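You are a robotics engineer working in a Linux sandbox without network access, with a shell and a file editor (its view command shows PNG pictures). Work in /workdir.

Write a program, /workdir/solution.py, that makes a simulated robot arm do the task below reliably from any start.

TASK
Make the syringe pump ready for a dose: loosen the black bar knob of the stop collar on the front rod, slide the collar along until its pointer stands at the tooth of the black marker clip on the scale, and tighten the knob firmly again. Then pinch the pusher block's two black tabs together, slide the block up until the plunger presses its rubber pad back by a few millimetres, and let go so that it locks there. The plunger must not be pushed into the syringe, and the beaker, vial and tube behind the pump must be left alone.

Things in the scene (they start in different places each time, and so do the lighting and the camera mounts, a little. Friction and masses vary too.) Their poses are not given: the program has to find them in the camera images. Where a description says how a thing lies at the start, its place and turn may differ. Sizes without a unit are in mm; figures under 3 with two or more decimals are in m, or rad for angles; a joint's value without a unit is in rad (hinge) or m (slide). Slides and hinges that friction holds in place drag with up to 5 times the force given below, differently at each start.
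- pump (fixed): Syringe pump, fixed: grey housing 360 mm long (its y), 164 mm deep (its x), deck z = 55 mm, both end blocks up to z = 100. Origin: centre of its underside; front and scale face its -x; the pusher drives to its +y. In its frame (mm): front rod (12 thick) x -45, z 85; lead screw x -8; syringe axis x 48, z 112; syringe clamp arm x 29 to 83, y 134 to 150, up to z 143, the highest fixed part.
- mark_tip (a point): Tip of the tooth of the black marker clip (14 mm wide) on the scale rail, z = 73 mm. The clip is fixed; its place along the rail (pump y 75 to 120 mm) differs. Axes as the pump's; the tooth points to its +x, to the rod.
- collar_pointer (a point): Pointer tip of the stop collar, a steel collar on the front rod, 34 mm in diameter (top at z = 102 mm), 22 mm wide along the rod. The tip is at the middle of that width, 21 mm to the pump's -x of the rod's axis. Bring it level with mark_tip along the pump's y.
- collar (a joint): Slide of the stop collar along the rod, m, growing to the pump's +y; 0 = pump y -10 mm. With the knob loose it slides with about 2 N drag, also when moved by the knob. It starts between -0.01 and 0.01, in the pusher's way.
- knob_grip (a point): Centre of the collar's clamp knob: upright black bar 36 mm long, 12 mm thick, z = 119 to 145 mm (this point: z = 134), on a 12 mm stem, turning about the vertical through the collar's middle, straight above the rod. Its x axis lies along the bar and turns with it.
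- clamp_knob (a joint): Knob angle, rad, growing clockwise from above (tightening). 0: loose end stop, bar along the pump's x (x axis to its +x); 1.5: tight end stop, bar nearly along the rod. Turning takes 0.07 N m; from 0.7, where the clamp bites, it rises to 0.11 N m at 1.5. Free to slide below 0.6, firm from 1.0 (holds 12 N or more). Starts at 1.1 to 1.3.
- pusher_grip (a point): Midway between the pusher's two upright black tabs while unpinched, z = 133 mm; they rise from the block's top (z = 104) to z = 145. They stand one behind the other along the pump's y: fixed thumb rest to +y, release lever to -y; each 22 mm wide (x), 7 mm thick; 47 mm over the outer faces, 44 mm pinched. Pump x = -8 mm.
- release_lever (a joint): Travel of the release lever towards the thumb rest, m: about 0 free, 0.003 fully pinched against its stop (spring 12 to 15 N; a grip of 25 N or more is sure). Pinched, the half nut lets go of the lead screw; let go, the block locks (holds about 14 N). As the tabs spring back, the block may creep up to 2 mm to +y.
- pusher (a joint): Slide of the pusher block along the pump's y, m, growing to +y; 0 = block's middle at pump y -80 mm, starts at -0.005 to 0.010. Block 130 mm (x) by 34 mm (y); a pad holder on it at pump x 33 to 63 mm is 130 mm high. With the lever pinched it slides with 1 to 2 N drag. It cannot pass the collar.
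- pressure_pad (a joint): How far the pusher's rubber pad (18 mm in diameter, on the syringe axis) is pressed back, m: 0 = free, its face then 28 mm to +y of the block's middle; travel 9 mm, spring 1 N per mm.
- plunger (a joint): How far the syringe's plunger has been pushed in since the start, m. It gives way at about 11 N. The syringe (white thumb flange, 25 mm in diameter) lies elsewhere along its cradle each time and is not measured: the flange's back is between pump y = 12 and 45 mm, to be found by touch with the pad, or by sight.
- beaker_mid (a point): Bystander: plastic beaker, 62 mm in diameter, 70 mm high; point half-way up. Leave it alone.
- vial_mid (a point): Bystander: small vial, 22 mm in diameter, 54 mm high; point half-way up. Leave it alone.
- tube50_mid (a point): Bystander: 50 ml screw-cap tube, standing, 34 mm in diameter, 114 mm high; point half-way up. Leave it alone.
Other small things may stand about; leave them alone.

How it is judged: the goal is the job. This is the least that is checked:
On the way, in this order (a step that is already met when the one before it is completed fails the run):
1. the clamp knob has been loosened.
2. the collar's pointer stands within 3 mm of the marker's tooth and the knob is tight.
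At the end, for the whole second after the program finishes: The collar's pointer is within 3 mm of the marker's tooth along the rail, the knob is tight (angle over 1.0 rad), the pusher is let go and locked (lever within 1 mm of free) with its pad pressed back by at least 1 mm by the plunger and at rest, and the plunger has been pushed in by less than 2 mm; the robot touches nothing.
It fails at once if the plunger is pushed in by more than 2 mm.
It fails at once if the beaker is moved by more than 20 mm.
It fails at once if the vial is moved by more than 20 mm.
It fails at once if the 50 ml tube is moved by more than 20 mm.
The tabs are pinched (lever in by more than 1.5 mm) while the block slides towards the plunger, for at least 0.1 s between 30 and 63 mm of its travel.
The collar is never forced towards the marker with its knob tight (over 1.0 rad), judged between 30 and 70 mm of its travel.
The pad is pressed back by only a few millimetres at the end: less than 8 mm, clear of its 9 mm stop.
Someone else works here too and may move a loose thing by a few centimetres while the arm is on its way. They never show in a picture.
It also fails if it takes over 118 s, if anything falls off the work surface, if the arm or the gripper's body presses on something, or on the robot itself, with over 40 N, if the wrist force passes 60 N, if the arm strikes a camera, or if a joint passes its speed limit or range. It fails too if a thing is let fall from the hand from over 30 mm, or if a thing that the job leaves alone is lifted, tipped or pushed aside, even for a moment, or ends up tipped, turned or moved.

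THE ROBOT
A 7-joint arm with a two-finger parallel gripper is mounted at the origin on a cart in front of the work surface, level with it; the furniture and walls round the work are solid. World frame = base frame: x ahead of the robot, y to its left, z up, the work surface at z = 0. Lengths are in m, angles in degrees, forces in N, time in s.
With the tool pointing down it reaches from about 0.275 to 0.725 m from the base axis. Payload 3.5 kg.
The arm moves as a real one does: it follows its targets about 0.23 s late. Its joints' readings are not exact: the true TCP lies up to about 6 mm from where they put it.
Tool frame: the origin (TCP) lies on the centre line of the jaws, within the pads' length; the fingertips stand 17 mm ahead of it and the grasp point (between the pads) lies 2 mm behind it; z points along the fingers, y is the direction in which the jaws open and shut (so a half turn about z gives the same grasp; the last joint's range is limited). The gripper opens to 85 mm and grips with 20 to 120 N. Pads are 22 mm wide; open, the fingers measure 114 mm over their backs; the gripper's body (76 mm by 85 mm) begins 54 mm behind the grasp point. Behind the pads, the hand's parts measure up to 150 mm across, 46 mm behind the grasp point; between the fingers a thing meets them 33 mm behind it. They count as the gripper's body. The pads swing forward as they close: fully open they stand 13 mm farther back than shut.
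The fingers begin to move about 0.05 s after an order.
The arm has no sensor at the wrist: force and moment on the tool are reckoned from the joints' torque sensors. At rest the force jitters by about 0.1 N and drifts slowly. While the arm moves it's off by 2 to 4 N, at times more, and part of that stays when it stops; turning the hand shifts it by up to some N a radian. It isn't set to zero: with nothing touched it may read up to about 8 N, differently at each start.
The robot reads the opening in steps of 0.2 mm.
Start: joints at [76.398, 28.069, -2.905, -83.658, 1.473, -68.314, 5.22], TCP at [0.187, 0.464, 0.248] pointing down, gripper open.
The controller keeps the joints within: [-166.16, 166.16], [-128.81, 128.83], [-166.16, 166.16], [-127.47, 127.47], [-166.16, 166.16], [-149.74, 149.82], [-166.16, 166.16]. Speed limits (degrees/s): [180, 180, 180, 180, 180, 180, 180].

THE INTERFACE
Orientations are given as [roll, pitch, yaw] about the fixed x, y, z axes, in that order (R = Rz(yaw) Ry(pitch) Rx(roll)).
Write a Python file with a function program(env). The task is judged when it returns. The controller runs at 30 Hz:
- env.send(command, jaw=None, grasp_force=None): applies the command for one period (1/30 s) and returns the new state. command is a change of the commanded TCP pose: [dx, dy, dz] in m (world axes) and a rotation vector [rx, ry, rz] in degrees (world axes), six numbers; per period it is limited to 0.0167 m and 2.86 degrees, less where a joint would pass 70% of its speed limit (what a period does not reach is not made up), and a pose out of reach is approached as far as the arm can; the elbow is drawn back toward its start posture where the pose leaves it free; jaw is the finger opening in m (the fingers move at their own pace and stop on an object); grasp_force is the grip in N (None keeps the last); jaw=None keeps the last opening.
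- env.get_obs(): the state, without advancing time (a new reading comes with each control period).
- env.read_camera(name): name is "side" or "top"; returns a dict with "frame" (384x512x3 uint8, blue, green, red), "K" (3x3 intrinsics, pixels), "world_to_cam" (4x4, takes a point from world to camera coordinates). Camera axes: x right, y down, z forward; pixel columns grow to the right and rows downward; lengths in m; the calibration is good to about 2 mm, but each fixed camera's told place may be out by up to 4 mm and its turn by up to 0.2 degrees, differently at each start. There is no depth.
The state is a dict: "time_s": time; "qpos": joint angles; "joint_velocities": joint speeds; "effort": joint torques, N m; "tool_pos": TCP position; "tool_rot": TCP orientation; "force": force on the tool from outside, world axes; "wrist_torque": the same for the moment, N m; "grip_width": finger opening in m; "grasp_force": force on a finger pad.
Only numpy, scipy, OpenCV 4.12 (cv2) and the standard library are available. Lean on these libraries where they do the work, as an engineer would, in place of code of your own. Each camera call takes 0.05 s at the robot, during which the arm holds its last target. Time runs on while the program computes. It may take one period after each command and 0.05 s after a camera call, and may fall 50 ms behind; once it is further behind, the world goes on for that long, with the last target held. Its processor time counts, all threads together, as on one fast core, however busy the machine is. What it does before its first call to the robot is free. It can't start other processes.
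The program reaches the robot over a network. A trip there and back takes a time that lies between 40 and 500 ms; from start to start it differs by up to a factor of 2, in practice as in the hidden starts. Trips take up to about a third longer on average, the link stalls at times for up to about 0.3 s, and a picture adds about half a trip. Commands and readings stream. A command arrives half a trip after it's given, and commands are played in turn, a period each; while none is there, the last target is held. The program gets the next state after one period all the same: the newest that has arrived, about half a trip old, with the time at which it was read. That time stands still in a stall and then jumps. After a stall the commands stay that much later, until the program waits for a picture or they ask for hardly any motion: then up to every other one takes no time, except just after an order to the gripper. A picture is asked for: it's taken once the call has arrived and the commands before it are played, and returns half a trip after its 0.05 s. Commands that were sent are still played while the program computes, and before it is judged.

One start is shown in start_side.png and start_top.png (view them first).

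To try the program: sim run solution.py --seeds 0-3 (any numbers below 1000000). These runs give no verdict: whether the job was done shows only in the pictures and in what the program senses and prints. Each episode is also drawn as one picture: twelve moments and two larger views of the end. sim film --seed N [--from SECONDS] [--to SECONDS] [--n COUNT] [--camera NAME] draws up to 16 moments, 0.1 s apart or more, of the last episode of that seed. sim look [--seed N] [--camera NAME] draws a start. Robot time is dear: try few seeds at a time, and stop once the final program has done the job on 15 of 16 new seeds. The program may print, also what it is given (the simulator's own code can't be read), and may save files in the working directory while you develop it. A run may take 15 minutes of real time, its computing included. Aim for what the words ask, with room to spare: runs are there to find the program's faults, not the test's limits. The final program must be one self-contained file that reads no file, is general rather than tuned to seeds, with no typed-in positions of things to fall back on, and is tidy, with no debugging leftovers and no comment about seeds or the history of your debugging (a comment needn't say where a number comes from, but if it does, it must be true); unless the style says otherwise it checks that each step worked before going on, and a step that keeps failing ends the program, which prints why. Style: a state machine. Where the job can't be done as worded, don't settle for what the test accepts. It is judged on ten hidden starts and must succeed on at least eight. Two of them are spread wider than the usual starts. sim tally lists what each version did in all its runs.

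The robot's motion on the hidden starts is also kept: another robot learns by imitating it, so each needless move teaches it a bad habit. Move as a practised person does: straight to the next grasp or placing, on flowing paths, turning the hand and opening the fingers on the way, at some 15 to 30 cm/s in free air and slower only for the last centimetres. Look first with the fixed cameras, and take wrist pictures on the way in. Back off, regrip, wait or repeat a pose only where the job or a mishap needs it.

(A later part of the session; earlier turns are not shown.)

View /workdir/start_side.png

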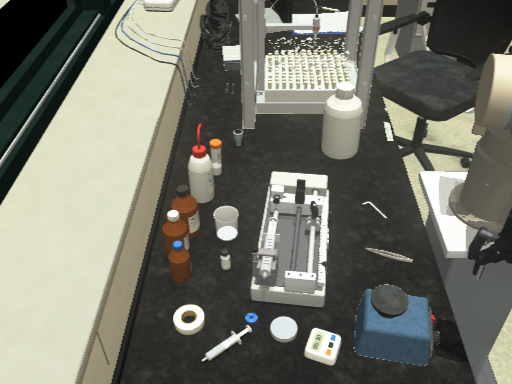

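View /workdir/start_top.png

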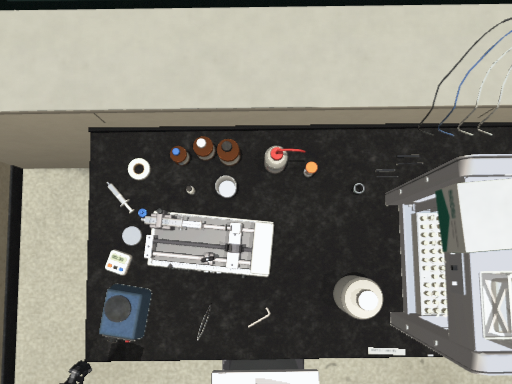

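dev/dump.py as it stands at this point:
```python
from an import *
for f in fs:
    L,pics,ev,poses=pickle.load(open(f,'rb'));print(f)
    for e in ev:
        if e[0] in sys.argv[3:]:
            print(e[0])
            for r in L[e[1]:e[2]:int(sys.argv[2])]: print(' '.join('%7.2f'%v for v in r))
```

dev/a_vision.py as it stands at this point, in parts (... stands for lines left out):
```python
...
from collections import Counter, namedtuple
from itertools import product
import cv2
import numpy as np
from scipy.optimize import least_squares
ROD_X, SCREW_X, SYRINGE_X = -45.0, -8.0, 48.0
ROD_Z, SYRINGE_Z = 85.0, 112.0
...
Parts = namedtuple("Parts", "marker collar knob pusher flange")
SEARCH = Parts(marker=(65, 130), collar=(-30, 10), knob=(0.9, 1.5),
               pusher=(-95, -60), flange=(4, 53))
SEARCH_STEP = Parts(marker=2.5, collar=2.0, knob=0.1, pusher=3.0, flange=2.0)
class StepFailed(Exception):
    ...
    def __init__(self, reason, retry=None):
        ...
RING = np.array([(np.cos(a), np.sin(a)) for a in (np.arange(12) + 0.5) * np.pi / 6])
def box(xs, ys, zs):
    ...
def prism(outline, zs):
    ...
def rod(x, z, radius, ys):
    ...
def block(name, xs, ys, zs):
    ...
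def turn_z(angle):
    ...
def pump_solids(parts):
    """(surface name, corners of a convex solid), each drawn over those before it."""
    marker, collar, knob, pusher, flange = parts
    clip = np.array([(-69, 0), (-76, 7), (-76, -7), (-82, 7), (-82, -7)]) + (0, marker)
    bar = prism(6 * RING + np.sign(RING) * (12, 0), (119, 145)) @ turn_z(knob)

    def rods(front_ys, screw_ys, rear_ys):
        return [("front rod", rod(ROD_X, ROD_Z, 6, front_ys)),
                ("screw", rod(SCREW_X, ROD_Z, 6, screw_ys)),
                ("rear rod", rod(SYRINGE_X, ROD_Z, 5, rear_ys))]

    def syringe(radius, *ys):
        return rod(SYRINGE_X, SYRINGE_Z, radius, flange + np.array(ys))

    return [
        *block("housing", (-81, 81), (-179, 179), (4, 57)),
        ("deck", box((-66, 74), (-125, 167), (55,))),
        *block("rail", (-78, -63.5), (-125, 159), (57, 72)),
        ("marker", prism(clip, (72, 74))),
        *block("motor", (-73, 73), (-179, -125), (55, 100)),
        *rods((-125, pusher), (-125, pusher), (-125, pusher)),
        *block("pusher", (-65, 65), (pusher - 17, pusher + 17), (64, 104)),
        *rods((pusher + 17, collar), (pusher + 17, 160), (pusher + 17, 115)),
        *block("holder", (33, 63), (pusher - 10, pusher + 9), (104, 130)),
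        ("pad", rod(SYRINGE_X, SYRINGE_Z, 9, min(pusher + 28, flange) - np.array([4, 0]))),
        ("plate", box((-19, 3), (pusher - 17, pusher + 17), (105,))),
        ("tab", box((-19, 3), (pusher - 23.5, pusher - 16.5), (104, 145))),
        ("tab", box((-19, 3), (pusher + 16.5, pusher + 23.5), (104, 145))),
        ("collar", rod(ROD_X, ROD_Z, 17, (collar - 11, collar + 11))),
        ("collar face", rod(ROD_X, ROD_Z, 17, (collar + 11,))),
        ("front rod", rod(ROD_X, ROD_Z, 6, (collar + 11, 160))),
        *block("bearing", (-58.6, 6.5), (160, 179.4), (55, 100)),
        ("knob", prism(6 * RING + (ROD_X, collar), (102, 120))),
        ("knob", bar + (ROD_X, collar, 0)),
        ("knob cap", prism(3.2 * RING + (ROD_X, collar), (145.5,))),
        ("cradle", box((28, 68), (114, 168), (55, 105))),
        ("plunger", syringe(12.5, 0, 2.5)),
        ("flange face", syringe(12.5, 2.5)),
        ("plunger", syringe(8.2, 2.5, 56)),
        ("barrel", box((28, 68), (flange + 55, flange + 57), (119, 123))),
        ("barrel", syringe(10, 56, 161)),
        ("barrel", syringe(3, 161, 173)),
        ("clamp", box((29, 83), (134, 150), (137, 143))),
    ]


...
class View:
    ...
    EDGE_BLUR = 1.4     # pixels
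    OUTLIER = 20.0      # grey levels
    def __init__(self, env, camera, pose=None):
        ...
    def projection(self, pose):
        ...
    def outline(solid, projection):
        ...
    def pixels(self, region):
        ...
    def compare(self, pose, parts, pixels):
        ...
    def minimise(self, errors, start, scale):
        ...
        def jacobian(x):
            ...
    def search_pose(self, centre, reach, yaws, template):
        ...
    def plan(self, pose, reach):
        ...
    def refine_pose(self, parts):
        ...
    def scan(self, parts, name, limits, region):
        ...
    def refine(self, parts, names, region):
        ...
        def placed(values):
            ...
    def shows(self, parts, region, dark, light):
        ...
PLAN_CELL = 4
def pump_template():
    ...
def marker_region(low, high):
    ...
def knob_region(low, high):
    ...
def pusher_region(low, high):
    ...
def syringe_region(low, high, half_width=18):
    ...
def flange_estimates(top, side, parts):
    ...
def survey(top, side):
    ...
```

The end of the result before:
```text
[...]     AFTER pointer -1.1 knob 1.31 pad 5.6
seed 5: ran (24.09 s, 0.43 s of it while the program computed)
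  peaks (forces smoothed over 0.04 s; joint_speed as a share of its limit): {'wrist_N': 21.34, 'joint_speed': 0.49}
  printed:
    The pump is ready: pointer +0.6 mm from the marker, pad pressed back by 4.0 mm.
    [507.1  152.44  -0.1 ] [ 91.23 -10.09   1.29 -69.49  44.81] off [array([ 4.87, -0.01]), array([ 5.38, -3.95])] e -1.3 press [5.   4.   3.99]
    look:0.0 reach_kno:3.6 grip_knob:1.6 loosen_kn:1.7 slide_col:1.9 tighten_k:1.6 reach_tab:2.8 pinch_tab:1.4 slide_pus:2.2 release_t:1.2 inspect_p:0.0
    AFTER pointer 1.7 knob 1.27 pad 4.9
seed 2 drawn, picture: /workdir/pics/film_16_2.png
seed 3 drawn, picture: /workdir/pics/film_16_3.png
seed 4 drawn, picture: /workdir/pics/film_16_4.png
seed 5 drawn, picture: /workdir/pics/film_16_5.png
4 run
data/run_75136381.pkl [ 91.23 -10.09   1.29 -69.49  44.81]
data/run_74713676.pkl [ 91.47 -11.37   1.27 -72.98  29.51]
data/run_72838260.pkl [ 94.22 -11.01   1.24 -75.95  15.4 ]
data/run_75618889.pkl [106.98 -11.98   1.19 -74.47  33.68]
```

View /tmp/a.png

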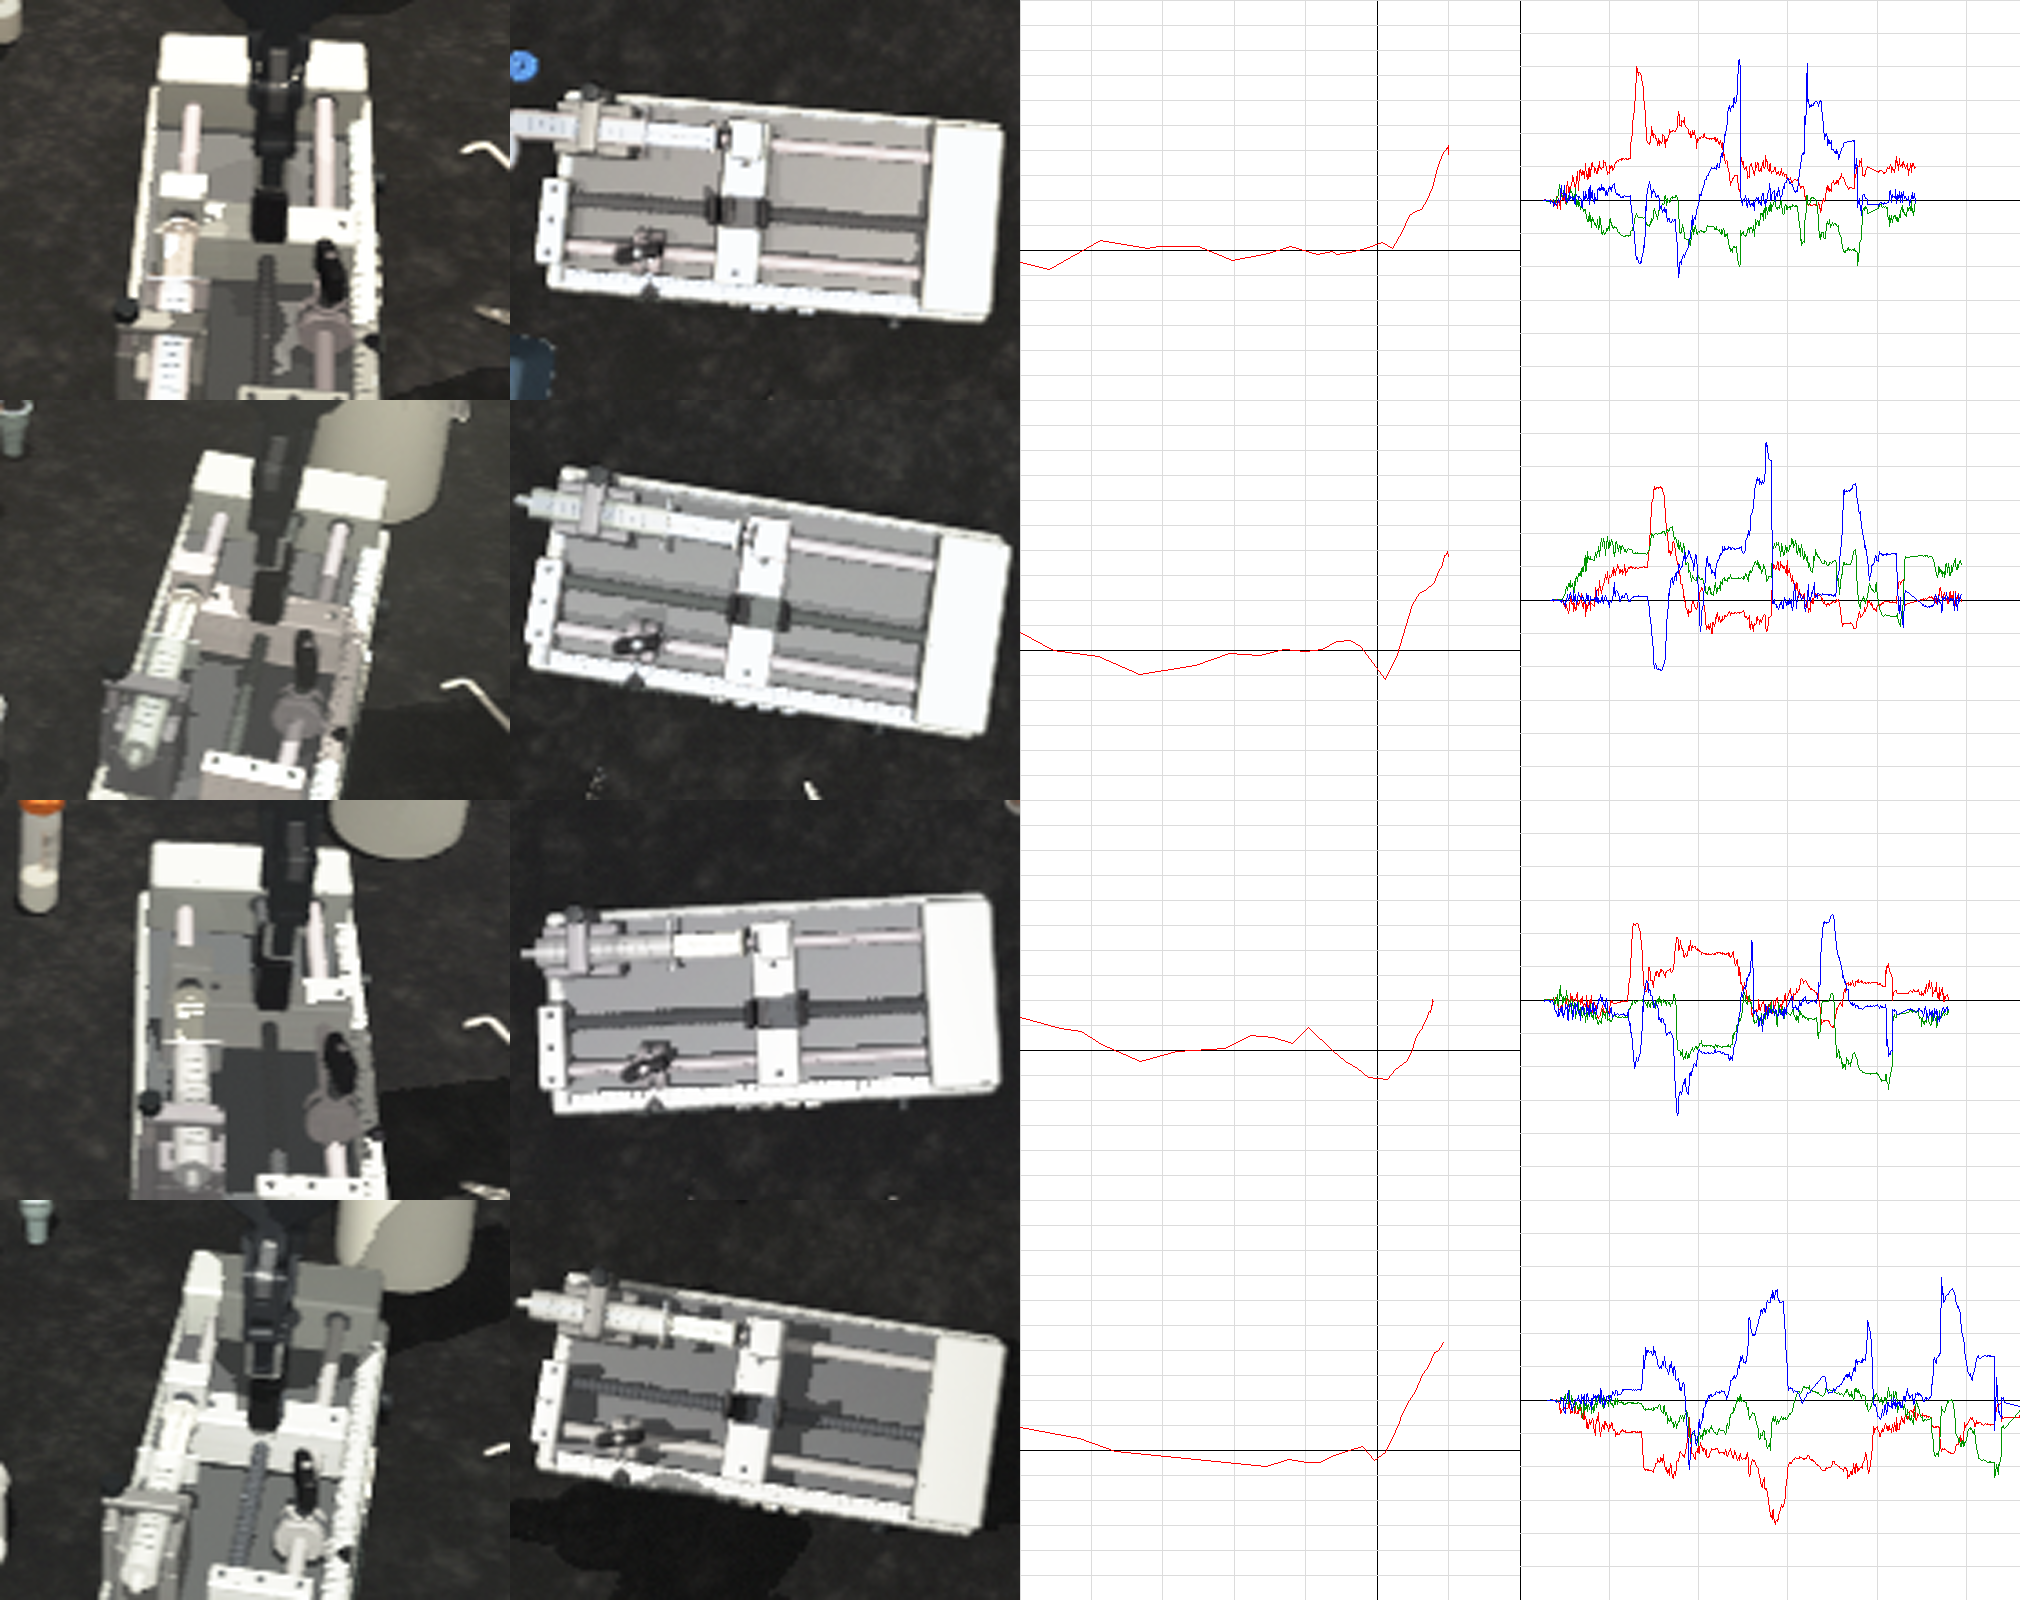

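```bash
cd /workdir; python3 dev/dump.py 4 5 grip_knob loosen_knob slide_collar tighten_knob | awk 'NF<5 || $14<26' | cut -c9-24,33-40,49-
```

```text
_75136381.pkl
b
 -45.00  -10.09   -1.29  -44.96  -10.12  136.01   -1.29    6.77   -9.79   -0.54   25.73    0.00
 -45.00  -10.09   -1.29  -44.96  -10.12  136.01   -1.29    6.85   -9.74   -0.55   21.91    0.00
 -44.44  -10.02   -1.29  -43.77   -9.71  136.23   -1.29   11.81   -8.68   -4.20   17.76    2.64
 -43.17   -9.63   -1.29  -42.32   -9.22  136.42   -1.29   17.51   -6.94   -8.98   13.78    5.60
nob
 -42.39   -9.39   -1.29  -41.65   -9.02  136.47   -1.29   20.21   -6.74   -9.79   11.79   19.92
 -41.94   -9.25   -1.24  -41.65   -9.02  136.47   -1.29   19.47   -7.07  -10.32   11.79   19.73
 -41.79   -9.21   -1.14  -41.50   -8.99  136.44   -1.29   16.52   -7.29   -7.93   11.79   19.79
 -41.55   -9.19   -1.00  -41.24   -8.97  136.45   -1.29    9.84   -8.22   -0.51   11.12   52.14
 -41.40   -9.18   -0.83  -41.15   -9.05  136.42   -1.27    9.02   -8.37    1.64   11.12   51.86
 -41.39   -9.18   -0.67  -41.20   -9.09  136.38   -1.20   10.63   -7.42    0.17   11.12   51.58
 -41.39   -9.18   -0.53  -41.21   -9.14  136.30   -1.08    9.90   -6.53   -0.62   11.12   51.51
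 -41.39   -9.18   -0.43  -41.23   -9.21  136.22   -0.95    9.20   -6.66   -0.57   11.12   51.41
 -41.39   -9.18   -0.38  -41.27   -9.31  136.14   -0.77    9.07   -5.54   -2.19   11.12   51.21
 -41.39   -9.20   -0.38  -41.29   -9.43  136.13   -0.62    9.58   -3.91   -2.73   11.12   51.11
 -41.39   -9.26   -0.38  -41.30   -9.49  136.14   -0.50    9.67   -4.23   -4.05   11.12   51.02
llar
 -41.39   -9.08   -0.38  -41.30   -9.51  136.14   -0.47   10.24   -4.59   -3.85   11.12   50.99
 -41.38   -2.48   -0.38  -41.30   -9.54  136.14   -0.41   10.89   -4.15   -4.56   11.12   50.94
 -41.38   12.36   -0.38  -41.30   -9.55  136.14   -0.39   10.96   -4.10   -4.02   11.12   50.97
 -41.37   32.65   -0.38  -41.38  -10.09  136.19   -0.38   12.69   -4.21   -9.76   11.12   50.15
 -41.36   54.60   -0.38  -41.37   -8.91  136.19   -0.38   11.88   -9.49  -10.32   11.12   50.03
 -41.35   74.08   -0.38  -41.34    0.82  136.20   -0.38   12.25   -8.91   -9.31   11.12   50.06
 -41.35   87.45   -0.38  -41.32   11.91  136.22   -0.38   11.69  -10.31   -8.98   11.12   49.98
 -41.35   92.20   -0.38  -41.26   37.09  136.22   -0.38   10.52  -11.03   -6.84   11.12   50.37
 -41.35   92.20   -0.38  -41.22   54.68  136.21   -0.38   11.03   -8.30   -3.40   11.12   50.83
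 -41.35   92.20   -0.38  -41.19   72.05  136.23   -0.38    9.85   -8.27   -4.09   11.12   50.94
 -41.35   92.20   -0.38  -41.16   85.12  136.22   -0.38    9.58   -9.25   -1.73   11.12   51.44
 -41.35   92.20   -0.38  -41.16   90.06  136.21   -0.38   10.20   -9.07   -0.51   11.12   51.69
knob
 -41.35   92.20   -0.38  -41.17   91.51  136.20   -0.38   10.04   -9.25    0.69   11.12   51.81
 -41.29   92.22   -0.44  -41.16   92.38  136.19   -0.38    9.95   -8.99    2.02   11.12   52.03
 -41.15   92.26   -0.58  -41.16   92.36  136.18   -0.38    9.79   -8.44    2.97   11.12   52.24
 -40.97   92.32   -0.77  -41.15   92.35  136.18   -0.38    9.84   -8.40    3.64   11.12   52.31
 -40.78   92.38   -0.98  -41.17   92.38  136.19   -0.40    9.46   -8.70    3.68   11.12   52.29
 -40.60   92.44   -1.16  -41.16   92.41  136.19   -0.46    9.84   -8.83    3.97   11.12   52.33
 -40.48   92.48   -1.29  -41.12   92.51  136.18   -0.61    8.75   -9.64    5.83   11.12   52.50
 -40.44   92.49   -1.33  -41.06   92.63  136.20   -0.80    7.42   -9.21    8.03   11.12   52.85
 -40.44   92.49   -1.33  -40.98   92.78  136.29   -0.99    6.35   -9.43   10.54   11.12   53.33
 -40.44   92.49   -1.33  -40.90   92.91  136.38   -1.16    2.85  -12.01   12.21   11.12   53.82
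_74713676.pkl
b
 -45.00  -11.37   -1.27  -44.97  -11.40  136.00   -1.27   -0.16    4.97   -0.79   23.74    0.00
 -44.78  -11.36   -1.27  -44.24  -11.15  136.14   -1.27    2.67    5.74   -2.50   19.26    1.30
 -43.78  -11.06   -1.27  -43.06  -10.67  136.27   -1.27    9.30    8.06   -5.97   15.60    4.33
nob
 -42.43  -10.57   -1.26  -41.63  -10.16  136.42   -1.27   11.46    7.81  -11.37   11.62   19.55
 -41.94  -10.40   -1.22  -41.64  -10.16  136.41   -1.26   11.72    7.91  -11.77   11.62   19.65
 -41.86  -10.37   -1.12  -41.65  -10.16  136.41   -1.26   11.96    8.00  -11.85   11.62   19.66
 -41.84  -10.36   -0.98  -41.64  -10.16  136.41   -1.26   11.59    8.16  -11.73   11.62   19.67
 -41.71  -10.33   -0.82  -41.38  -10.11  136.43   -1.26    5.78    8.43   -4.88   11.12   51.98
 -41.49  -10.30   -0.66  -41.23  -10.09  136.40   -1.26    2.06    8.46   -0.56   11.12   52.51
 -41.45  -10.30   -0.52  -41.39  -10.16  136.34   -1.22    3.44    8.78    1.60   11.12   52.83
 -41.49  -10.30   -0.42  -41.74  -10.33  136.28   -1.13    2.08    7.37    2.65   11.12   52.78
 -41.77  -10.33   -0.38  -42.20  -10.61  136.20   -1.02   -0.21    5.72    2.71   11.12   52.88
 -42.26  -10.64   -0.38  -42.68  -11.00  136.12   -0.88   -2.62    6.73    3.32   11.12   52.98
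 -42.83  -11.21   -0.38  -43.29  -11.71  136.04   -0.68   -4.56    5.75    6.11   11.12   53.15
 -43.22  -11.74   -0.38  -43.63  -12.26  136.03   -0.55   -6.80    3.63    5.28   11.12   53.20
llar
 -43.43  -11.89   -0.38  -43.80  -12.60  136.04   -0.46   -6.92    2.22    5.43   11.12   53.17
 -43.46   -5.24   -0.38  -43.94  -12.86  136.04   -0.41   -5.35    1.43    4.05   11.12   53.03
 -43.55    9.71   -0.38  -43.95  -12.87  136.03   -0.39   -6.53    1.02    5.32   11.12   53.31
 -43.66   30.15   -0.38  -44.03  -12.94  136.09   -0.38   -5.23    1.50   -0.66   11.12   52.41
 -43.78   52.25   -0.38  -44.16  -12.81  136.10   -0.38   -3.24    1.30   -2.85   11.12   52.08
 -43.89   71.87   -0.38  -44.07  -11.52  136.07   -0.38   -7.19   -0.07    1.95   11.12   52.75
 -43.97   85.34   -0.38  -44.04   -5.99  136.06   -0.38   -9.00   -0.87    4.70   11.12   53.12
 -43.99   90.13   -0.38  -44.04    8.06  136.06   -0.38   -9.24   -0.28    4.01   11.12   53.15
 -43.99   90.13   -0.38  -44.04   24.61  136.08   -0.38   -8.44   -1.29    2.84   11.12   53.08
 -43.99   90.13   -0.38  -44.07   47.71  136.09   -0.38   -7.63   -1.01    3.94   11.12   53.01
 -43.99   90.13   -0.38  -44.09   67.44  136.10   -0.38   -7.59    0.16    5.04   11.12   53.20
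 -43.99   90.13   -0.38  -44.12   82.52  136.11   -0.38   -8.18    1.07    6.72   11.12   53.35
 -43.99   90.13   -0.38  -44.13   88.19  136.11   -0.38   -7.63    0.94    6.22   11.12   53.51
knob
 -43.99   90.13   -0.38  -44.13   89.56  136.11   -0.38   -7.23    1.17    6.37   11.12   53.56
 -43.74   90.32   -0.44  -44.11   90.24  136.11   -0.38   -7.20    1.56    6.42   11.12   53.66
 -43.18   90.73   -0.58  -44.12   90.26  136.11   -0.38   -6.97    1.43    6.34   11.12   53.60
 -42.41   91.30   -0.77  -44.12   90.27  136.11   -0.38   -7.04    1.28    6.38   11.12   53.57
 -41.58   91.92   -0.98  -44.12   90.27  136.11   -0.38   -7.03    1.26    6.49   11.12   53.58
 -40.84   92.46   -1.16  -44.12   90.29  136.11   -0.38   -6.96    1.42    6.17   11.12   53.51
 -40.33   92.84   -1.29  -44.00   90.55  136.11   -0.44   -7.74    2.04    6.13   11.12   53.52
 -40.15   92.97   -1.33  -43.62   91.18  136.10   -0.58   -7.90    0.80    9.16   11.12   53.79
 -40.15   92.97   -1.33  -43.10   91.85  136.09   -0.73   -9.58    2.22   11.41   11.12   54.10
 -40.15   92.97   -1.33  -42.23   92.69  136.17   -0.95   -8.98    3.57   14.01   11.12   54.60
 -40.15   92.97   -1.33  -41.42   93.25  136.27   -1.14   -7.49    3.32   16.63   11.12   54.95
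_72838260.pkl
b
 -45.00  -11.01   -1.24  -44.97  -11.05  136.01   -1.24    1.46   -2.36   -0.26   25.73    0.00
 -45.00  -11.01   -1.24  -44.97  -11.05  136.01   -1.24    1.47   -2.19   -0.37   21.25    0.00
 -44.52  -10.94   -1.24  -43.84  -10.63  136.19   -1.24    5.70   -0.88   -1.64   17.76    2.18
 -43.28  -10.54   -1.24  -42.44  -10.11  136.33   -1.24   12.22    0.14   -4.93   13.94    5.15
nob
 -42.42  -10.21   -1.24  -41.60   -9.78  136.43   -1.24   12.90   -0.17   -7.99   11.62   19.54
 -41.91  -10.03   -1.20  -41.60   -9.79  136.42   -1.24   13.02    0.21   -7.16   11.62   19.64
 -41.78   -9.99   -1.10  -41.52   -9.78  136.40   -1.24   11.25    0.18   -5.37   11.62   19.79
 -41.59   -9.97   -0.97  -41.31   -9.76  136.43   -1.24    5.36    0.11    0.20   11.12   52.12
 -41.43   -9.95   -0.81  -41.17   -9.75  136.39   -1.23    3.01   -0.32    4.76   11.12   52.61
 -41.39   -9.95   -0.65  -41.21   -9.75  136.35   -1.17    6.49   -0.59    3.44   11.12   52.49
 -41.39   -9.95   -0.52  -41.20   -9.78  136.28   -1.05    4.23   -0.36    1.84   11.12   52.43
 -41.39   -9.95   -0.42  -41.20   -9.82  136.20   -0.91    5.62   -0.78    1.61   11.12   52.31
 -41.39   -9.95   -0.38  -41.21   -9.87  136.14   -0.76    5.16    0.34   -0.99   11.12   52.08
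 -41.39   -9.95   -0.38  -41.21   -9.90  136.13   -0.66    6.17    0.32   -1.34   11.12   52.00
 -41.39   -9.95   -0.38  -41.22   -9.95  136.13   -0.50    5.46    0.01   -1.81   11.12   51.87
llar
 -41.39   -9.75   -0.38  -41.22   -9.96  136.13   -0.47    5.73    0.15   -2.93   11.12   51.84
 -41.38   -2.88   -0.38  -41.22   -9.97  136.14   -0.41    6.15   -0.24   -2.92   11.12   51.78
 -41.36   12.56   -0.38  -41.22   -9.98  136.14   -0.39    5.78   -0.25   -3.35   11.12   51.81
 -41.34   33.66   -0.38  -41.30  -10.03  136.19   -0.38    8.41    0.94   -9.16   11.12   50.95
 -41.31   56.49   -0.38  -41.40   -9.70  136.24   -0.38   11.06   -7.07  -15.41   11.12   49.97
 -41.28   76.75   -0.38  -41.30    0.58  136.22   -0.38   10.44   -8.08  -11.84   11.12   50.38
 -41.26   90.66   -0.38  -41.20   16.75  136.22   -0.38    8.41   -8.28  -10.82   11.12   50.48
 -41.26   95.60   -0.38  -41.12   37.44  136.23   -0.38    8.16   -7.45  -11.54   11.12   50.49
 -41.26   95.60   -0.38  -41.03   60.41  136.24   -0.38    9.91   -8.00   -9.30   11.12   50.54
 -41.26   95.60   -0.38  -40.98   75.90  136.24   -0.38    9.84   -6.81   -8.88   11.12   50.71
 -41.26   95.60   -0.38  -40.94   87.48  136.24   -0.38    9.39   -6.63   -7.94   11.12   50.86
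 -41.26   95.60   -0.38  -40.92   91.25  136.24   -0.38    9.12   -6.78   -5.91   11.12   51.06
 -41.26   95.60   -0.38  -40.90   92.41  136.23   -0.38    8.72   -6.26   -5.89   11.12   51.20
 -41.26   96.41   -0.38  -40.89   92.42  136.24   -0.38    8.58   -6.61   -6.17   11.12   51.06
 -41.26   98.73   -0.38  -40.89   92.42  136.23   -0.38    8.54   -6.56   -5.99   11.12   51.07
 -41.26   98.83   -0.38  -40.89   92.42  136.23   -0.38    8.48   -6.48   -6.07   11.12   51.07
 -41.26   98.83   -0.38  -40.89   92.60  136.24   -0.38    8.49   -6.68   -6.07   11.12   51.06
 -41.26   98.83   -0.38  -40.88   94.27  136.24   -0.38    8.84   -6.46   -5.94   11.12   51.07
knob
 -41.26   98.83   -0.38  -40.88   94.97  136.23   -0.38    8.84   -6.47   -5.84   11.12   51.08
 -41.21   98.62   -0.44  -40.87   95.47  136.24   -0.38    8.68   -6.72   -5.83   11.12   51.10
 -41.12   98.15   -0.58  -40.87   95.59  136.24   -0.38    8.63   -6.66   -6.03   11.12   51.10
 -41.00   97.52   -0.77  -40.87   95.62  136.24   -0.38    8.57   -6.68   -6.33   11.12   51.10
 -40.86   96.83   -0.98  -40.88   95.65  136.24   -0.40    8.18   -6.62   -6.98   11.12   51.17
 -40.74   96.22   -1.16  -40.87   95.64  136.24   -0.48    8.50   -6.37   -6.60   11.12   51.23
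 -40.66   95.80   -1.29  -40.84   95.62  136.23   -0.63    6.77   -4.43   -4.34   11.12   51.46
 -40.63   95.65   -1.33  -40.79   95.61  136.25   -0.83    5.34   -3.47   -1.44   11.12   51.93
 -40.63   95.65   -1.33  -40.74   95.60  136.32   -0.99    4.16   -2.61    1.55   11.12   52.37
 -40.63   95.65   -1.33  -40.67   95.61  136.42   -1.19    4.23    1.43    3.64   11.12   52.91
_75618889.pkl
b
 -45.00  -11.98   -1.19  -44.97  -12.01  136.01   -1.19   -4.18   -1.50   -3.45   24.07    0.00
 -45.00  -11.98   -1.19  -44.97  -12.01  136.01   -1.19   -4.22   -1.48   -3.50   20.25    0.00
 -45.00  -11.98   -1.19  -44.98  -12.01  136.00   -1.19   -4.17   -1.60   -3.55   15.44    0.19
nob
 -45.55  -12.14   -1.19  -46.03  -12.42  136.04   -1.19   -9.74   -2.52   -0.26   11.79   19.52
 -45.79  -12.22   -1.15  -46.04  -12.44  136.02   -1.19   -9.86   -2.46    2.36   11.79   19.91
 -45.83  -12.23   -1.06  -46.04  -12.43  136.02   -1.19  -10.03   -2.45    2.17   11.79   19.89
 -45.84  -12.23   -0.93  -46.04  -12.43  136.11   -1.19  -10.27   -2.54    1.82   11.29   51.48
 -45.87  -12.25   -0.78  -46.09  -12.46  136.11   -1.19   -9.33   -2.17    2.26   11.29   51.35
 -45.98  -12.32   -0.64  -46.30  -12.58  136.09   -1.14   -8.83   -1.65   -0.39   11.29   51.15
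 -46.26  -12.45   -0.51  -46.60  -12.73  136.04   -1.07   -8.82   -2.97    0.77   11.29   51.14
 -46.67  -12.71   -0.42  -47.08  -13.05  135.96   -0.93   -9.84   -2.86    0.64   11.29   51.16
 -47.07  -13.01   -0.38  -47.46  -13.36  135.91   -0.82  -10.11   -4.50   -0.51   11.29   51.08
 -47.45  -13.37   -0.38  -47.80  -13.68  135.86   -0.70   -8.87   -3.52   -0.13   11.29   51.20
 -47.81  -13.39   -0.38  -48.17  -13.62  135.86   -0.57  -10.86   -5.17   -0.36   11.29   51.17
llar
 -48.01  -13.26   -0.38  -48.41  -13.82  135.87   -0.47  -10.02   -4.89   -2.20   11.29   51.02
 -48.05   -5.56   -0.38  -48.59  -14.06  135.89   -0.41   -7.34   -3.77   -3.48   11.29   50.83
 -48.12   11.75   -0.38  -48.65  -14.15  135.88   -0.39   -7.59   -3.51   -2.68   11.29   50.82
 -48.23   35.42   -0.38  -48.65  -14.19  135.88   -0.39   -8.09   -3.74   -2.74   11.29   50.91
 -48.35   61.02   -0.38  -48.79  -14.21  135.96   -0.38   -4.49   -4.01  -11.86   11.29   49.60
 -48.45   83.74   -0.38  -48.78   -8.50  135.97   -0.38   -7.19   -6.40  -11.16   11.29   49.49
 -48.52   99.34   -0.38  -48.72    7.14  135.97   -0.38   -8.11   -6.26   -9.66   11.29   49.72
 -48.54  104.88   -0.38  -48.71   29.40  135.99   -0.38   -7.25   -6.60  -11.08   11.29   49.72
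 -48.54  104.88   -0.38  -48.68   52.95  136.00   -0.38   -5.97   -6.58   -9.35   11.29   49.96
 -48.54  104.88   -0.38  -48.65   76.30  136.01   -0.38   -7.07   -6.06   -7.61   11.29   50.25
 -48.54  104.88   -0.38  -48.65   93.96  136.01   -0.38   -6.75   -6.14   -5.31   11.29   50.43
 -48.54  104.88   -0.38  -48.64  102.24  136.01   -0.38   -7.92   -5.97   -4.32   11.29   50.62
 -48.54  104.88   -0.38  -48.64  103.94  136.02   -0.38   -6.71   -4.89   -4.40   11.29   50.67
knob
 -48.54  104.89   -0.38  -48.64  104.27  136.02   -0.38   -6.70   -5.38   -4.58   11.29   50.66
 -48.39  104.99   -0.44  -48.65  105.34  136.01   -0.38   -6.77   -6.03   -4.26   11.29   50.70
 -48.04  105.21   -0.58  -48.62  105.67  136.02   -0.38   -7.24   -5.46   -3.97   11.29   50.79
 -47.57  105.52   -0.77  -48.63  105.68  136.02   -0.38   -7.22   -5.68   -3.70   11.29   50.73
 -47.06  105.86   -0.98  -48.63  105.69  136.02   -0.38   -7.53   -5.76   -3.86   11.29   50.70
 -46.60  106.16   -1.16  -48.59  105.80  136.02   -0.41   -7.59   -5.01   -5.04   11.29   50.67
 -46.29  106.36   -1.29  -48.32  106.29  136.02   -0.53   -6.62   -3.63   -2.64   11.29   50.76
 -46.18  106.44   -1.33  -47.82  106.97  136.01   -0.71   -7.76   -2.24   -1.66   11.29   50.93
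 -46.18  106.44   -1.33  -47.41  107.40  136.05   -0.84   -7.41   -1.97   -1.79   11.29   51.10
 -46.18  106.44   -1.33  -46.45  108.13  136.19   -1.10   -7.81   -0.54    0.67   11.29   51.46
 -46.18  106.44   -1.33  -46.06  108.34  136.24   -1.19   -8.13   -1.18    0.97   11.29   51.62
nob
 -46.14  106.98   -1.33  -45.83  108.45  136.28   -1.24   -8.13   -1.20    0.57   11.29   51.71
 -45.83  108.13   -1.28  -45.56  108.59  136.31   -1.31   -7.23   -2.47    1.67   11.29   51.81
 -45.67  108.41   -1.18  -45.43  108.67  136.27   -1.32  -10.44   -3.57    6.63   11.29   52.50
 -45.66  108.45   -1.03  -45.46  108.66  136.29   -1.32   -8.54   -3.10    4.63   11.29   52.27
 -45.66  108.46   -0.85  -45.46  108.67  136.29   -1.32   -8.54   -3.25    4.64   11.29   52.21
 -45.65  108.53   -0.68  -45.49  108.76  136.24   -1.29  -10.38   -6.35    7.04   11.29   52.27
 -45.65  108.54   -0.53  -45.82  108.67  136.16   -1.20  -12.58   -6.31    7.99   11.29   52.49
 -45.88  108.54   -0.43  -46.24  108.47  136.08   -1.09  -12.70   -7.02    8.23   11.29   52.62
 -46.31  108.45   -0.38  -46.74  108.14  135.99   -0.95  -13.45   -8.24    9.90   11.29   52.74
 -46.92  108.12   -0.38  -47.36  108.16  135.88   -0.74  -16.86   -5.88   10.34   11.29   52.91
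 -47.35  109.12   -0.38  -47.73  109.74  135.89   -0.60  -16.93   -3.46   10.48   11.29   52.89
llar
 -47.64  109.30   -0.38  -48.04  109.57  135.89   -0.46  -17.28   -3.96   11.49   11.29   52.90
 -47.68  108.98   -0.38  -48.13  109.57  135.89   -0.43  -16.55   -4.52   10.17   11.29   52.83
 -47.75  108.26   -0.38  -48.26  109.43  135.89   -0.39  -15.44   -3.92    9.74   11.29   52.74
 -47.85  107.26   -0.38  -48.34  109.45  135.93   -0.38  -13.96   -3.69    5.06   11.29   52.09
 -47.95  106.19   -0.38  -48.52  109.43  136.01   -0.38   -9.25   -3.58   -3.63   11.29   50.69
 -48.05  105.24   -0.38  -48.55  109.39  136.01   -0.38   -8.67   -2.81   -3.31   11.29   50.73
 -48.11  104.59   -0.38  -48.56  109.34  136.02   -0.38   -8.35   -1.46   -3.68   11.29   50.63
 -48.13  104.36   -0.38  -48.58  108.97  136.03   -0.38   -8.25    0.25   -3.83   11.29   50.50
 -48.13  104.36   -0.38  -48.59  107.90  136.03   -0.38   -8.07    0.04   -4.98   11.29   50.42
 -48.13  104.36   -0.38  -48.60  107.03  136.03   -0.38   -8.24    0.96   -5.24   11.29   50.36
 -48.13  104.36   -0.38  -48.62  106.27  136.03   -0.38   -8.06    0.79   -4.26   11.29   50.39
 -48.13  104.36   -0.38  -48.60  105.62  136.03   -0.38   -8.11    0.56   -3.94   11.29   50.40
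 -48.13  104.30   -0.38  -48.59  105.34  136.02   -0.38   -8.46    0.32   -3.30   11.29   50.48
 -48.13  103.02   -0.38  -48.58  105.34  136.02   -0.38   -8.80    0.12   -2.74   11.29   50.51
 -48.13  102.58   -0.38  -48.57  105.34  136.01   -0.38   -9.26   -0.13   -2.22   11.29   50.62
 -48.13  102.58   -0.38  -48.56  105.34  136.01   -0.38   -9.42   -0.24   -2.11   11.29   50.67
 -48.13  102.58   -0.38  -48.55  105.33  136.01   -0.38  -10.02   -0.26   -1.53   11.29   50.85
 -48.13  102.58   -0.38  -48.57  104.98  136.02   -0.38   -9.48    0.60   -3.22   11.29   50.85
knob
 -48.13  102.58   -0.38  -48.56  104.12  136.03   -0.38   -9.52    0.46   -3.90   11.29   50.79
 -48.01  102.77   -0.44  -48.59  103.72  136.01   -0.38   -8.57    0.33   -3.28   11.29   50.89
 -47.74  103.19   -0.58  -48.57  103.69  136.01   -0.38   -9.11    0.01   -3.22   11.29   50.75
 -47.37  103.77   -0.77  -48.56  103.69  136.01   -0.38   -9.42   -0.07   -2.95   11.29   50.73
 -46.97  104.40   -0.98  -48.56  103.70  136.01   -0.38   -9.68   -0.07   -2.71   11.29   50.71
 -46.61  104.95   -1.16  -48.49  103.85  136.01   -0.42   -9.51    0.13   -1.36   11.29   50.90
 -46.37  105.33   -1.29  -48.32  104.19  136.01   -0.50  -11.22    0.54   -1.23   11.29   50.94
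 -46.28  105.47   -1.33  -47.92  104.84  136.01   -0.66  -10.11   -0.52   -2.16   11.29   51.04
 -46.28  105.47   -1.33  -47.20  105.66  136.07   -0.89  -10.10    0.35   -0.44   11.29   51.27
 -46.28  105.47   -1.33  -46.76  106.04  136.13   -1.01   -8.97    0.34    0.77   11.29   51.42
 -46.28  105.47   -1.33  -46.30  106.35  136.20   -1.13   -9.93    0.52    0.79   11.29   51.56
```

```bash
cd /workdir; cat > dev/v4.py <<'E'
import os;os.environ['OMP_NUM_THREADS']='1';os.environ['OPENBLAS_NUM_THREADS']='1'
import pickle,a_vision as V
from a_vision import *
np.set_printoptions(precision=2,suppress=True,linewidth=160)
S=[]
for i in range(8):
    d=pickle.load(open(f'data/s{i}.pkl','rb'))
    class E: read_camera=staticmethod(lambda n:d[n])
    top,side=View(E,'top'),View(E,'side');S.append((top,side,survey(top,side)))
base=V.pump_solids
G=dict(t0=-22.,t1=18.,tz=145.,bz=64.,kl=12.,kt=10.,kz=140.,kb=119.,kw=6.,cr=3.2,cz=145.5,sr=6.,colr=17.,colw=11.,hub=6.,kh=145.)
def solids(p):
    o=[];nt=nk=0;g=G
    for n,s in base(p):
        if n=='tab': y=p.pusher+g['t%d'%nt];s=box((-19,3),(y-3.5,y+3.5),(104,g['tz']));nt+=1
        if n in('pusher flank','pusher face'): s=s.copy();s[s[:,2]<70,2]=g['bz']
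        if n=='knob':
            if nk==0: s=prism(g['sr']*RING+(ROD_X,p.collar),(102,120))
            else:
                o.append((n,prism(g['hub']*RING+(ROD_X,p.collar),(119,g['kh']))))
                s=np.vstack([prism(g['kw']*RING+np.sign(RING)*(g['kl'],0),(g['kb'],g['kz'])),prism(g['kw']*RING+np.sign(RING)*(g['kt'],0),(g['kh'],))])@turn_z(p.knob)+(ROD_X,p.collar,0)
            nk+=1
        if n=='knob cap': s=prism(g['cr']*RING+(ROD_X,p.collar),(g['cz'],))
        if n=='collar': s=rod(ROD_X,ROD_Z,g['colr'],(p.collar-g['colw'],p.collar+g['colw']))
        if n=='collar face': s=rod(ROD_X,ROD_Z,g['colr'],(p.collar+g['colw'],))
        o.append((n,s))
    return o
V.pump_solids=solids
def colreg(c): return box((-62,-28),(c-20,c+20),(80,145))
PX=[[np.hstack([v.pixels(knob_region(p.collar,p.collar)),v.pixels(pusher_region(p.pusher,p.pusher))]) for v in(t,s)] for t,s,p in S]
keys=[k for k in G if k not in('colr','colw','bz')]
def F(x):
    G.update(zip(keys,x[:len(keys)]));d=x[len(keys):]
    return np.concatenate([v.compare(v.pose,p._replace(pusher=p.pusher+d[0]),px)[0] for (t,s,p),pp in zip(S,PX) for v,px in zip((t,s),pp)])
x=S[0][0].minimise(F,np.r_[[G[k] for k in keys],0],np.full(len(keys)+1,2.));F(x);print({k:round(float(v),1) for k,v in G.items()},x[-1])
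T=[]
for t,s,p in S:
    o=[]
    for v in(t,s):
        a=v.refine(p,['collar','knob'],knob_region(p.collar,p.collar));b=v.refine(p,['collar','knob'],colreg(p.collar));c=v.refine(p,['pusher'],pusher_region(p.pusher,p.pusher))
        cap=v.refine(p,['collar'],box((-50,-40),(p.collar-7,p.collar+7),(145,)))
        o.append(np.array([a.collar,b.collar,cap.collar,a.knob,c.pusher]))
    print(round(p.collar,2),o[0],o[1]-o[0])
    col=[]
    for v in(t,s):
        u,w=v.outline(box((-45,),(p.collar,),(120,)),v.projection(v.pose))[0].astype(int);px=np.mgrid[w-18:w+18,u-14:u+14].reshape(2,-1)[::-1]
        im=v.grey[px[1],px[0]];col+=[im.reshape(36,28),(im+v.compare(v.pose,p,px)[0]).reshape(36,28)]
    T.append(np.vstack(col))
cv2.imwrite('/tmp/a.png',cv2.resize(np.clip(np.hstack(T),0,255).astype(np.uint8),None,fx=8,fy=8,interpolation=cv2.INTER_NEAREST))
E
python3 dev/v4.py
```

View /tmp/a.png

```text
{'t0': -20.9, 't1': 16.5, 'tz': 144.9, 'bz': 64.0, 'kl': 12.6, 'kt': 13.3, 'kz': 123.2, 'kb': 123.1, 'kw': 5.5, 'cr': 3.7, 'cz': 147.4, 'sr': 4.8, 'colr': 17.0, 'colw': 11.0, 'hub': -1.0, 'kh': 143.0} 0.07102187065559402
-3.24 [ -3.33  -3.31  -3.01   1.29 -84.04] [ 1.87  1.57  1.41 -0.01  1.43]
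-13.46 [-13.16 -13.2  -13.69   1.15 -73.19] [-0.76 -0.46 -0.34  0.06  0.12]
-11.98 [-12.12 -12.13 -11.92   1.19 -74.48] [ 3.97  3.56  3.77 -0.03  4.44]
-11.01 [-11.17 -11.19 -11.08   1.23 -75.77] [-0.94 -0.31  0.23  0.06 -0.45]
-11.37 [-11.2  -11.23 -11.14   1.27 -72.84] [ 0.06  0.13  0.66 -0.02  0.63]
-10.09 [-10.3  -10.42 -10.55   1.29 -69.44] [ 0.1   0.28  0.    0.   -0.56]
-19.02 [-18.98 -18.96 -19.51   1.24 -69.69] [-0.46 -1.06  0.3   0.04 -0.31]
-13.65 [-13.55 -13.53 -14.81   1.22 -77.75] [-2.19 -1.86 -0.8  -0.04 -0.56]
```

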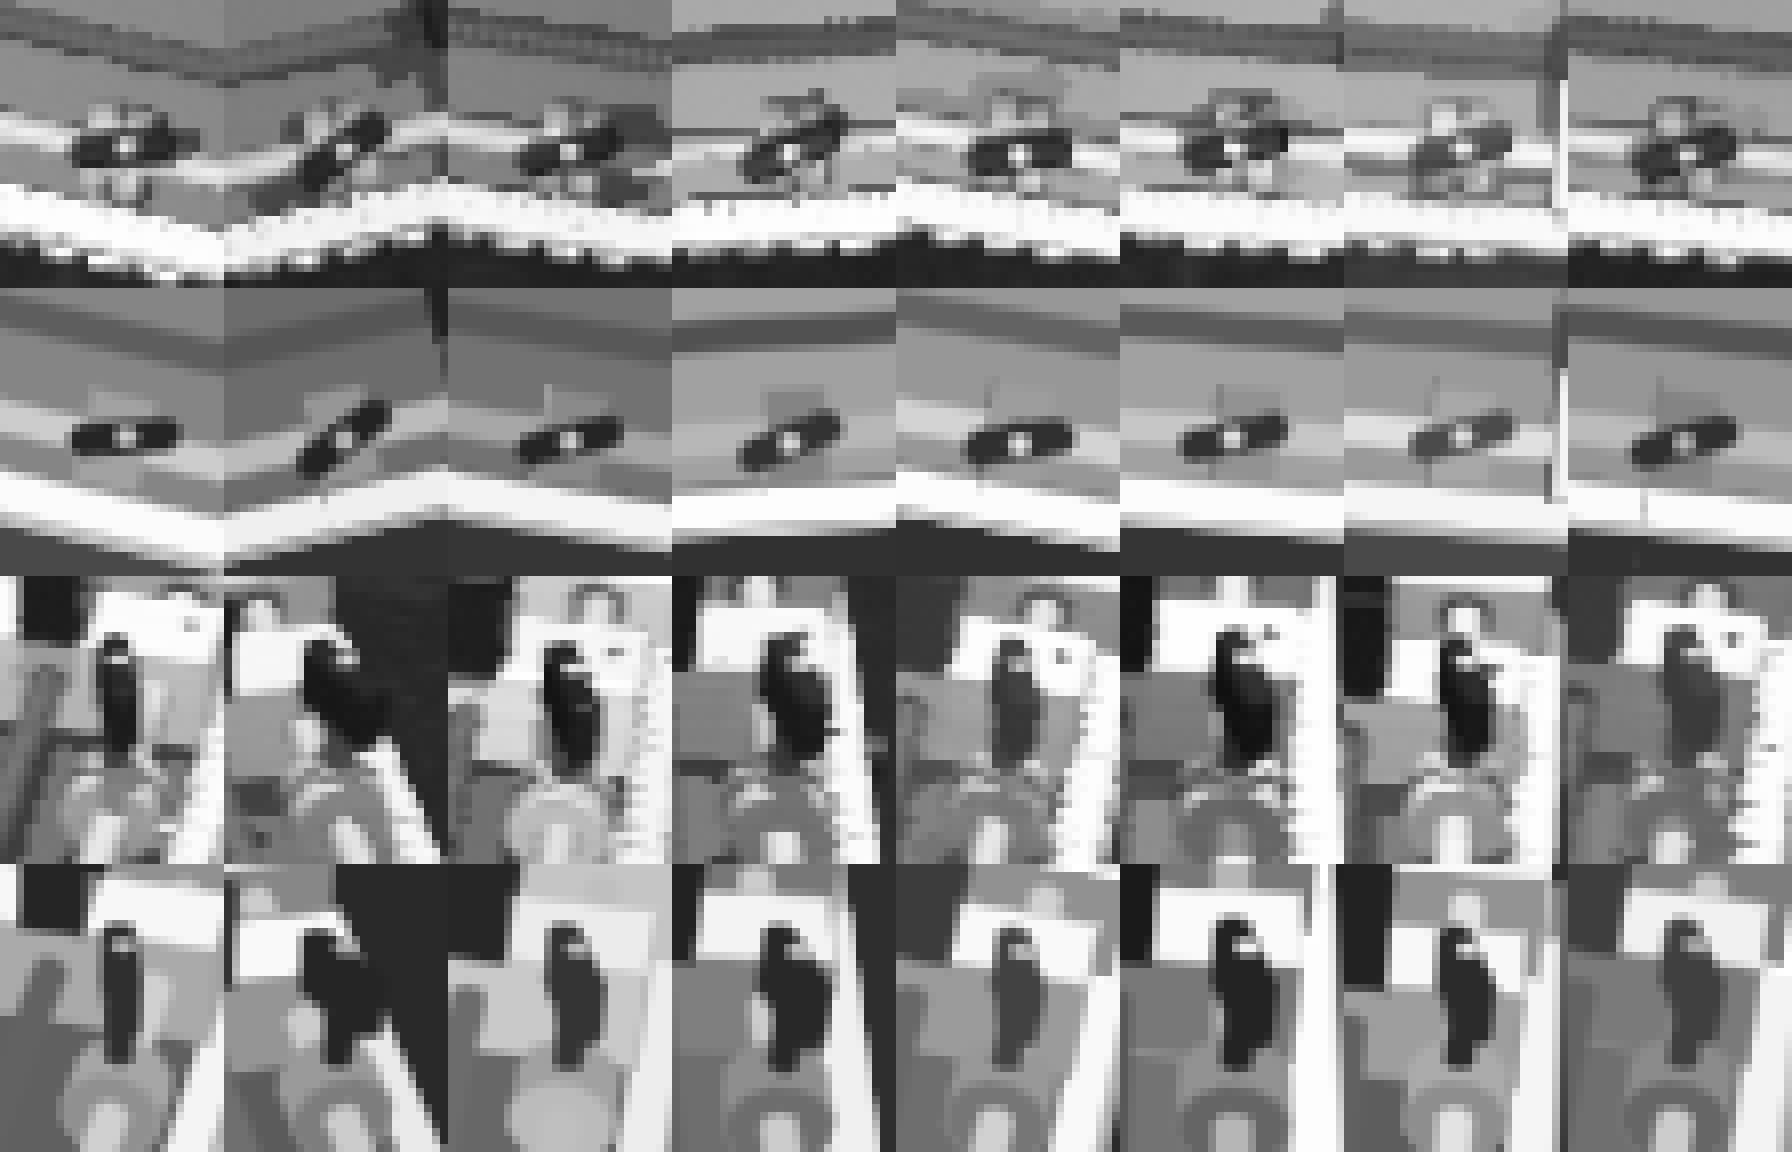

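```bash
cd /workdir; python3 - <<'E'
s=open('dev/a_vision.py').read()
s=s.replace("(pusher - 23.5, pusher - 16.5)","(pusher - 25, pusher - 18)").replace("(pusher + 16.5, pusher + 23.5)","(pusher + 13.5, pusher + 20.5)")
s=s.replace("prism(6 * RING + np.sign(RING) * (12, 0), (119, 145))","prism(5.6 * RING + np.sign(RING) * (12.8, 0), (122, 143.5))")
s=s.replace("prism(6 * RING + (ROD_X, collar), (102, 120))","prism(5 * RING + (ROD_X, collar), (102, 122))").replace("prism(3.2 * RING + (ROD_X, collar), (145.5,))","prism(3.6 * RING + (ROD_X, collar), (147,))")
open('dev/a_vision.py','w').write(s)
E
cat > dev/v5.py <<'E'
import os;os.environ['OMP_NUM_THREADS']='1';os.environ['OPENBLAS_NUM_THREADS']='1'
import pickle
from a_vision import *
np.set_printoptions(precision=1,suppress=True,linewidth=200)
for i in range(8):
    d=pickle.load(open(f'data/s{i}.pkl','rb'))
    class E: read_camera=staticmethod(lambda n:d[n])
    top,s=View(E,'top'),View(E,'side');p=survey(top,s);p0=s.pose.copy();print(i,p0-top.pose)
    for reg,st in((box((-90,90),(-190,190),(0,110)),3),(box((-66,66),(-110,180),(55,125)),2)):
        s.pose=top.pose
        px=s.pixels(reg)[:,::st]
        c=np.array([np.abs(s.compare(p0+[0,dy,0],p,px)[0]).mean() for dy in range(-8,9,2)])
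        s.pose=s.minimise(lambda q:s.compare(q,p,px)[0],top.pose,[2,2,.01])
        a=s.refine(p,['collar','knob'],knob_region(p.collar,p.collar));a=s.refine(a,['pusher'],pusher_region(p.pusher,p.pusher));a=s.refine(a,['marker'],marker_region(p.marker,p.marker));a=s.refine(a,['flange'],syringe_region(p.flange-12,p.flange+20))
        print('   ',c,(s.pose-top.pose)*[1,1,57],np.array(a)-p)
E
python3 dev/v5.py
```

```text
0 [-4.2 11.  -0. ]
    [24.8 23.2 21.8 20.6 20.  20.4 21.8 24.  26.5] [-4.2 11.  -0. ] [-0.5  1.6 -0.   1.3 -0.5]
    [23.7 21.9 20.2 18.7 18.1 18.7 20.1 21.9 24.2] [-4.1 10.8 -0.4] [-0.8  1.1 -0.   1.3 -0.1]
1 [ 1.9 -4.9  0. ]
    [23.  20.7 18.6 16.8 16.  17.1 19.3 21.8 24.4] [ 1.9 -4.9  0. ] [ 1.1 -0.8  0.   0.2  0.3]
    [24.8 22.5 20.2 18.  16.9 17.9 20.3 22.8 25.2] [ 1.8 -4.8  0.2] [ 1.1 -0.8  0.   0.1  0.1]
2 [2.4 8.9 0. ]
    [29.3 27.1 26.  24.8 24.4 24.5 25.8 28.1 30.3] [2.4 8.9 0. ] [ 1.9  3.7 -0.   4.4  0.4]
    [21.6 19.6 18.2 16.5 15.2 14.9 16.5 19.1 21.2] [ 3.1 10.6 -0. ] [-0.   1.7 -0.   2.5 -1.3]
3 [-0.3  1.5 -0. ]
    [25.7 23.1 20.9 18.6 17.4 18.7 21.2 23.8 26.3] [-0.3  1.5 -0.1] [ 0.8 -1.1  0.1 -0.2 -0.2]
    [27.4 25.1 22.6 20.  18.5 19.1 21.3 23.5 25.7] [-0.5  2.1 -0. ] [ 0.4 -1.7  0.1 -0.7 -0.7]
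4 [5.6 3.5 0. ]
    [27.4 25.3 22.9 20.6 20.  21.  23.3 26.  28.9] [5.6 3.5 0.3] [-0.7 -0.1 -0.   0.5  0.1]
    [22.4 20.2 17.7 15.6 15.  16.6 18.8 21.6 24.6] [6.  3.1 0.3] [-0.8  0.3  0.   0.8  0.3]
5 [0.8 1.5 0. ]
    [28.6 26.1 23.2 19.9 18.4 20.  22.9 25.7 28.2] [0.7 1.5 0.3] [ 0.8 -0.4  0.  -0.3 -0.7]
    [29.  26.4 23.  19.8 18.9 21.2 24.2 26.5 28.3] [0.9 1.  0.1] [ 1.1 -0.   0.   0.1 -0.2]
6 [-0.9  7.1 -0. ]
    [24.6 22.7 20.6 18.4 17.4 18.7 21.2 23.8 26.2] [-0.9  7.1 -0.3] [-0.3 -0.7  0.  -0.1 -0.9]
    [23.4 21.3 19.3 17.  16.  17.1 19.2 21.7 23.9] [-0.9  7.1 -0.4] [-0.3 -0.6  0.  -0.  -0.8]
7 [-1.1  2.9 -0. ]
    [26.1 23.8 21.  18.1 16.7 18.3 20.7 23.2 25.6] [-1.1  2.9 -0.1] [ 0.2 -2.2 -0.1 -0.4 -0.1]
    [25.5 23.1 20.  16.9 15.8 17.4 19.7 22.  24.1] [-0.7  2.7 -0.2] [ 0.2 -2.2 -0.  -0.3  0.2]
```

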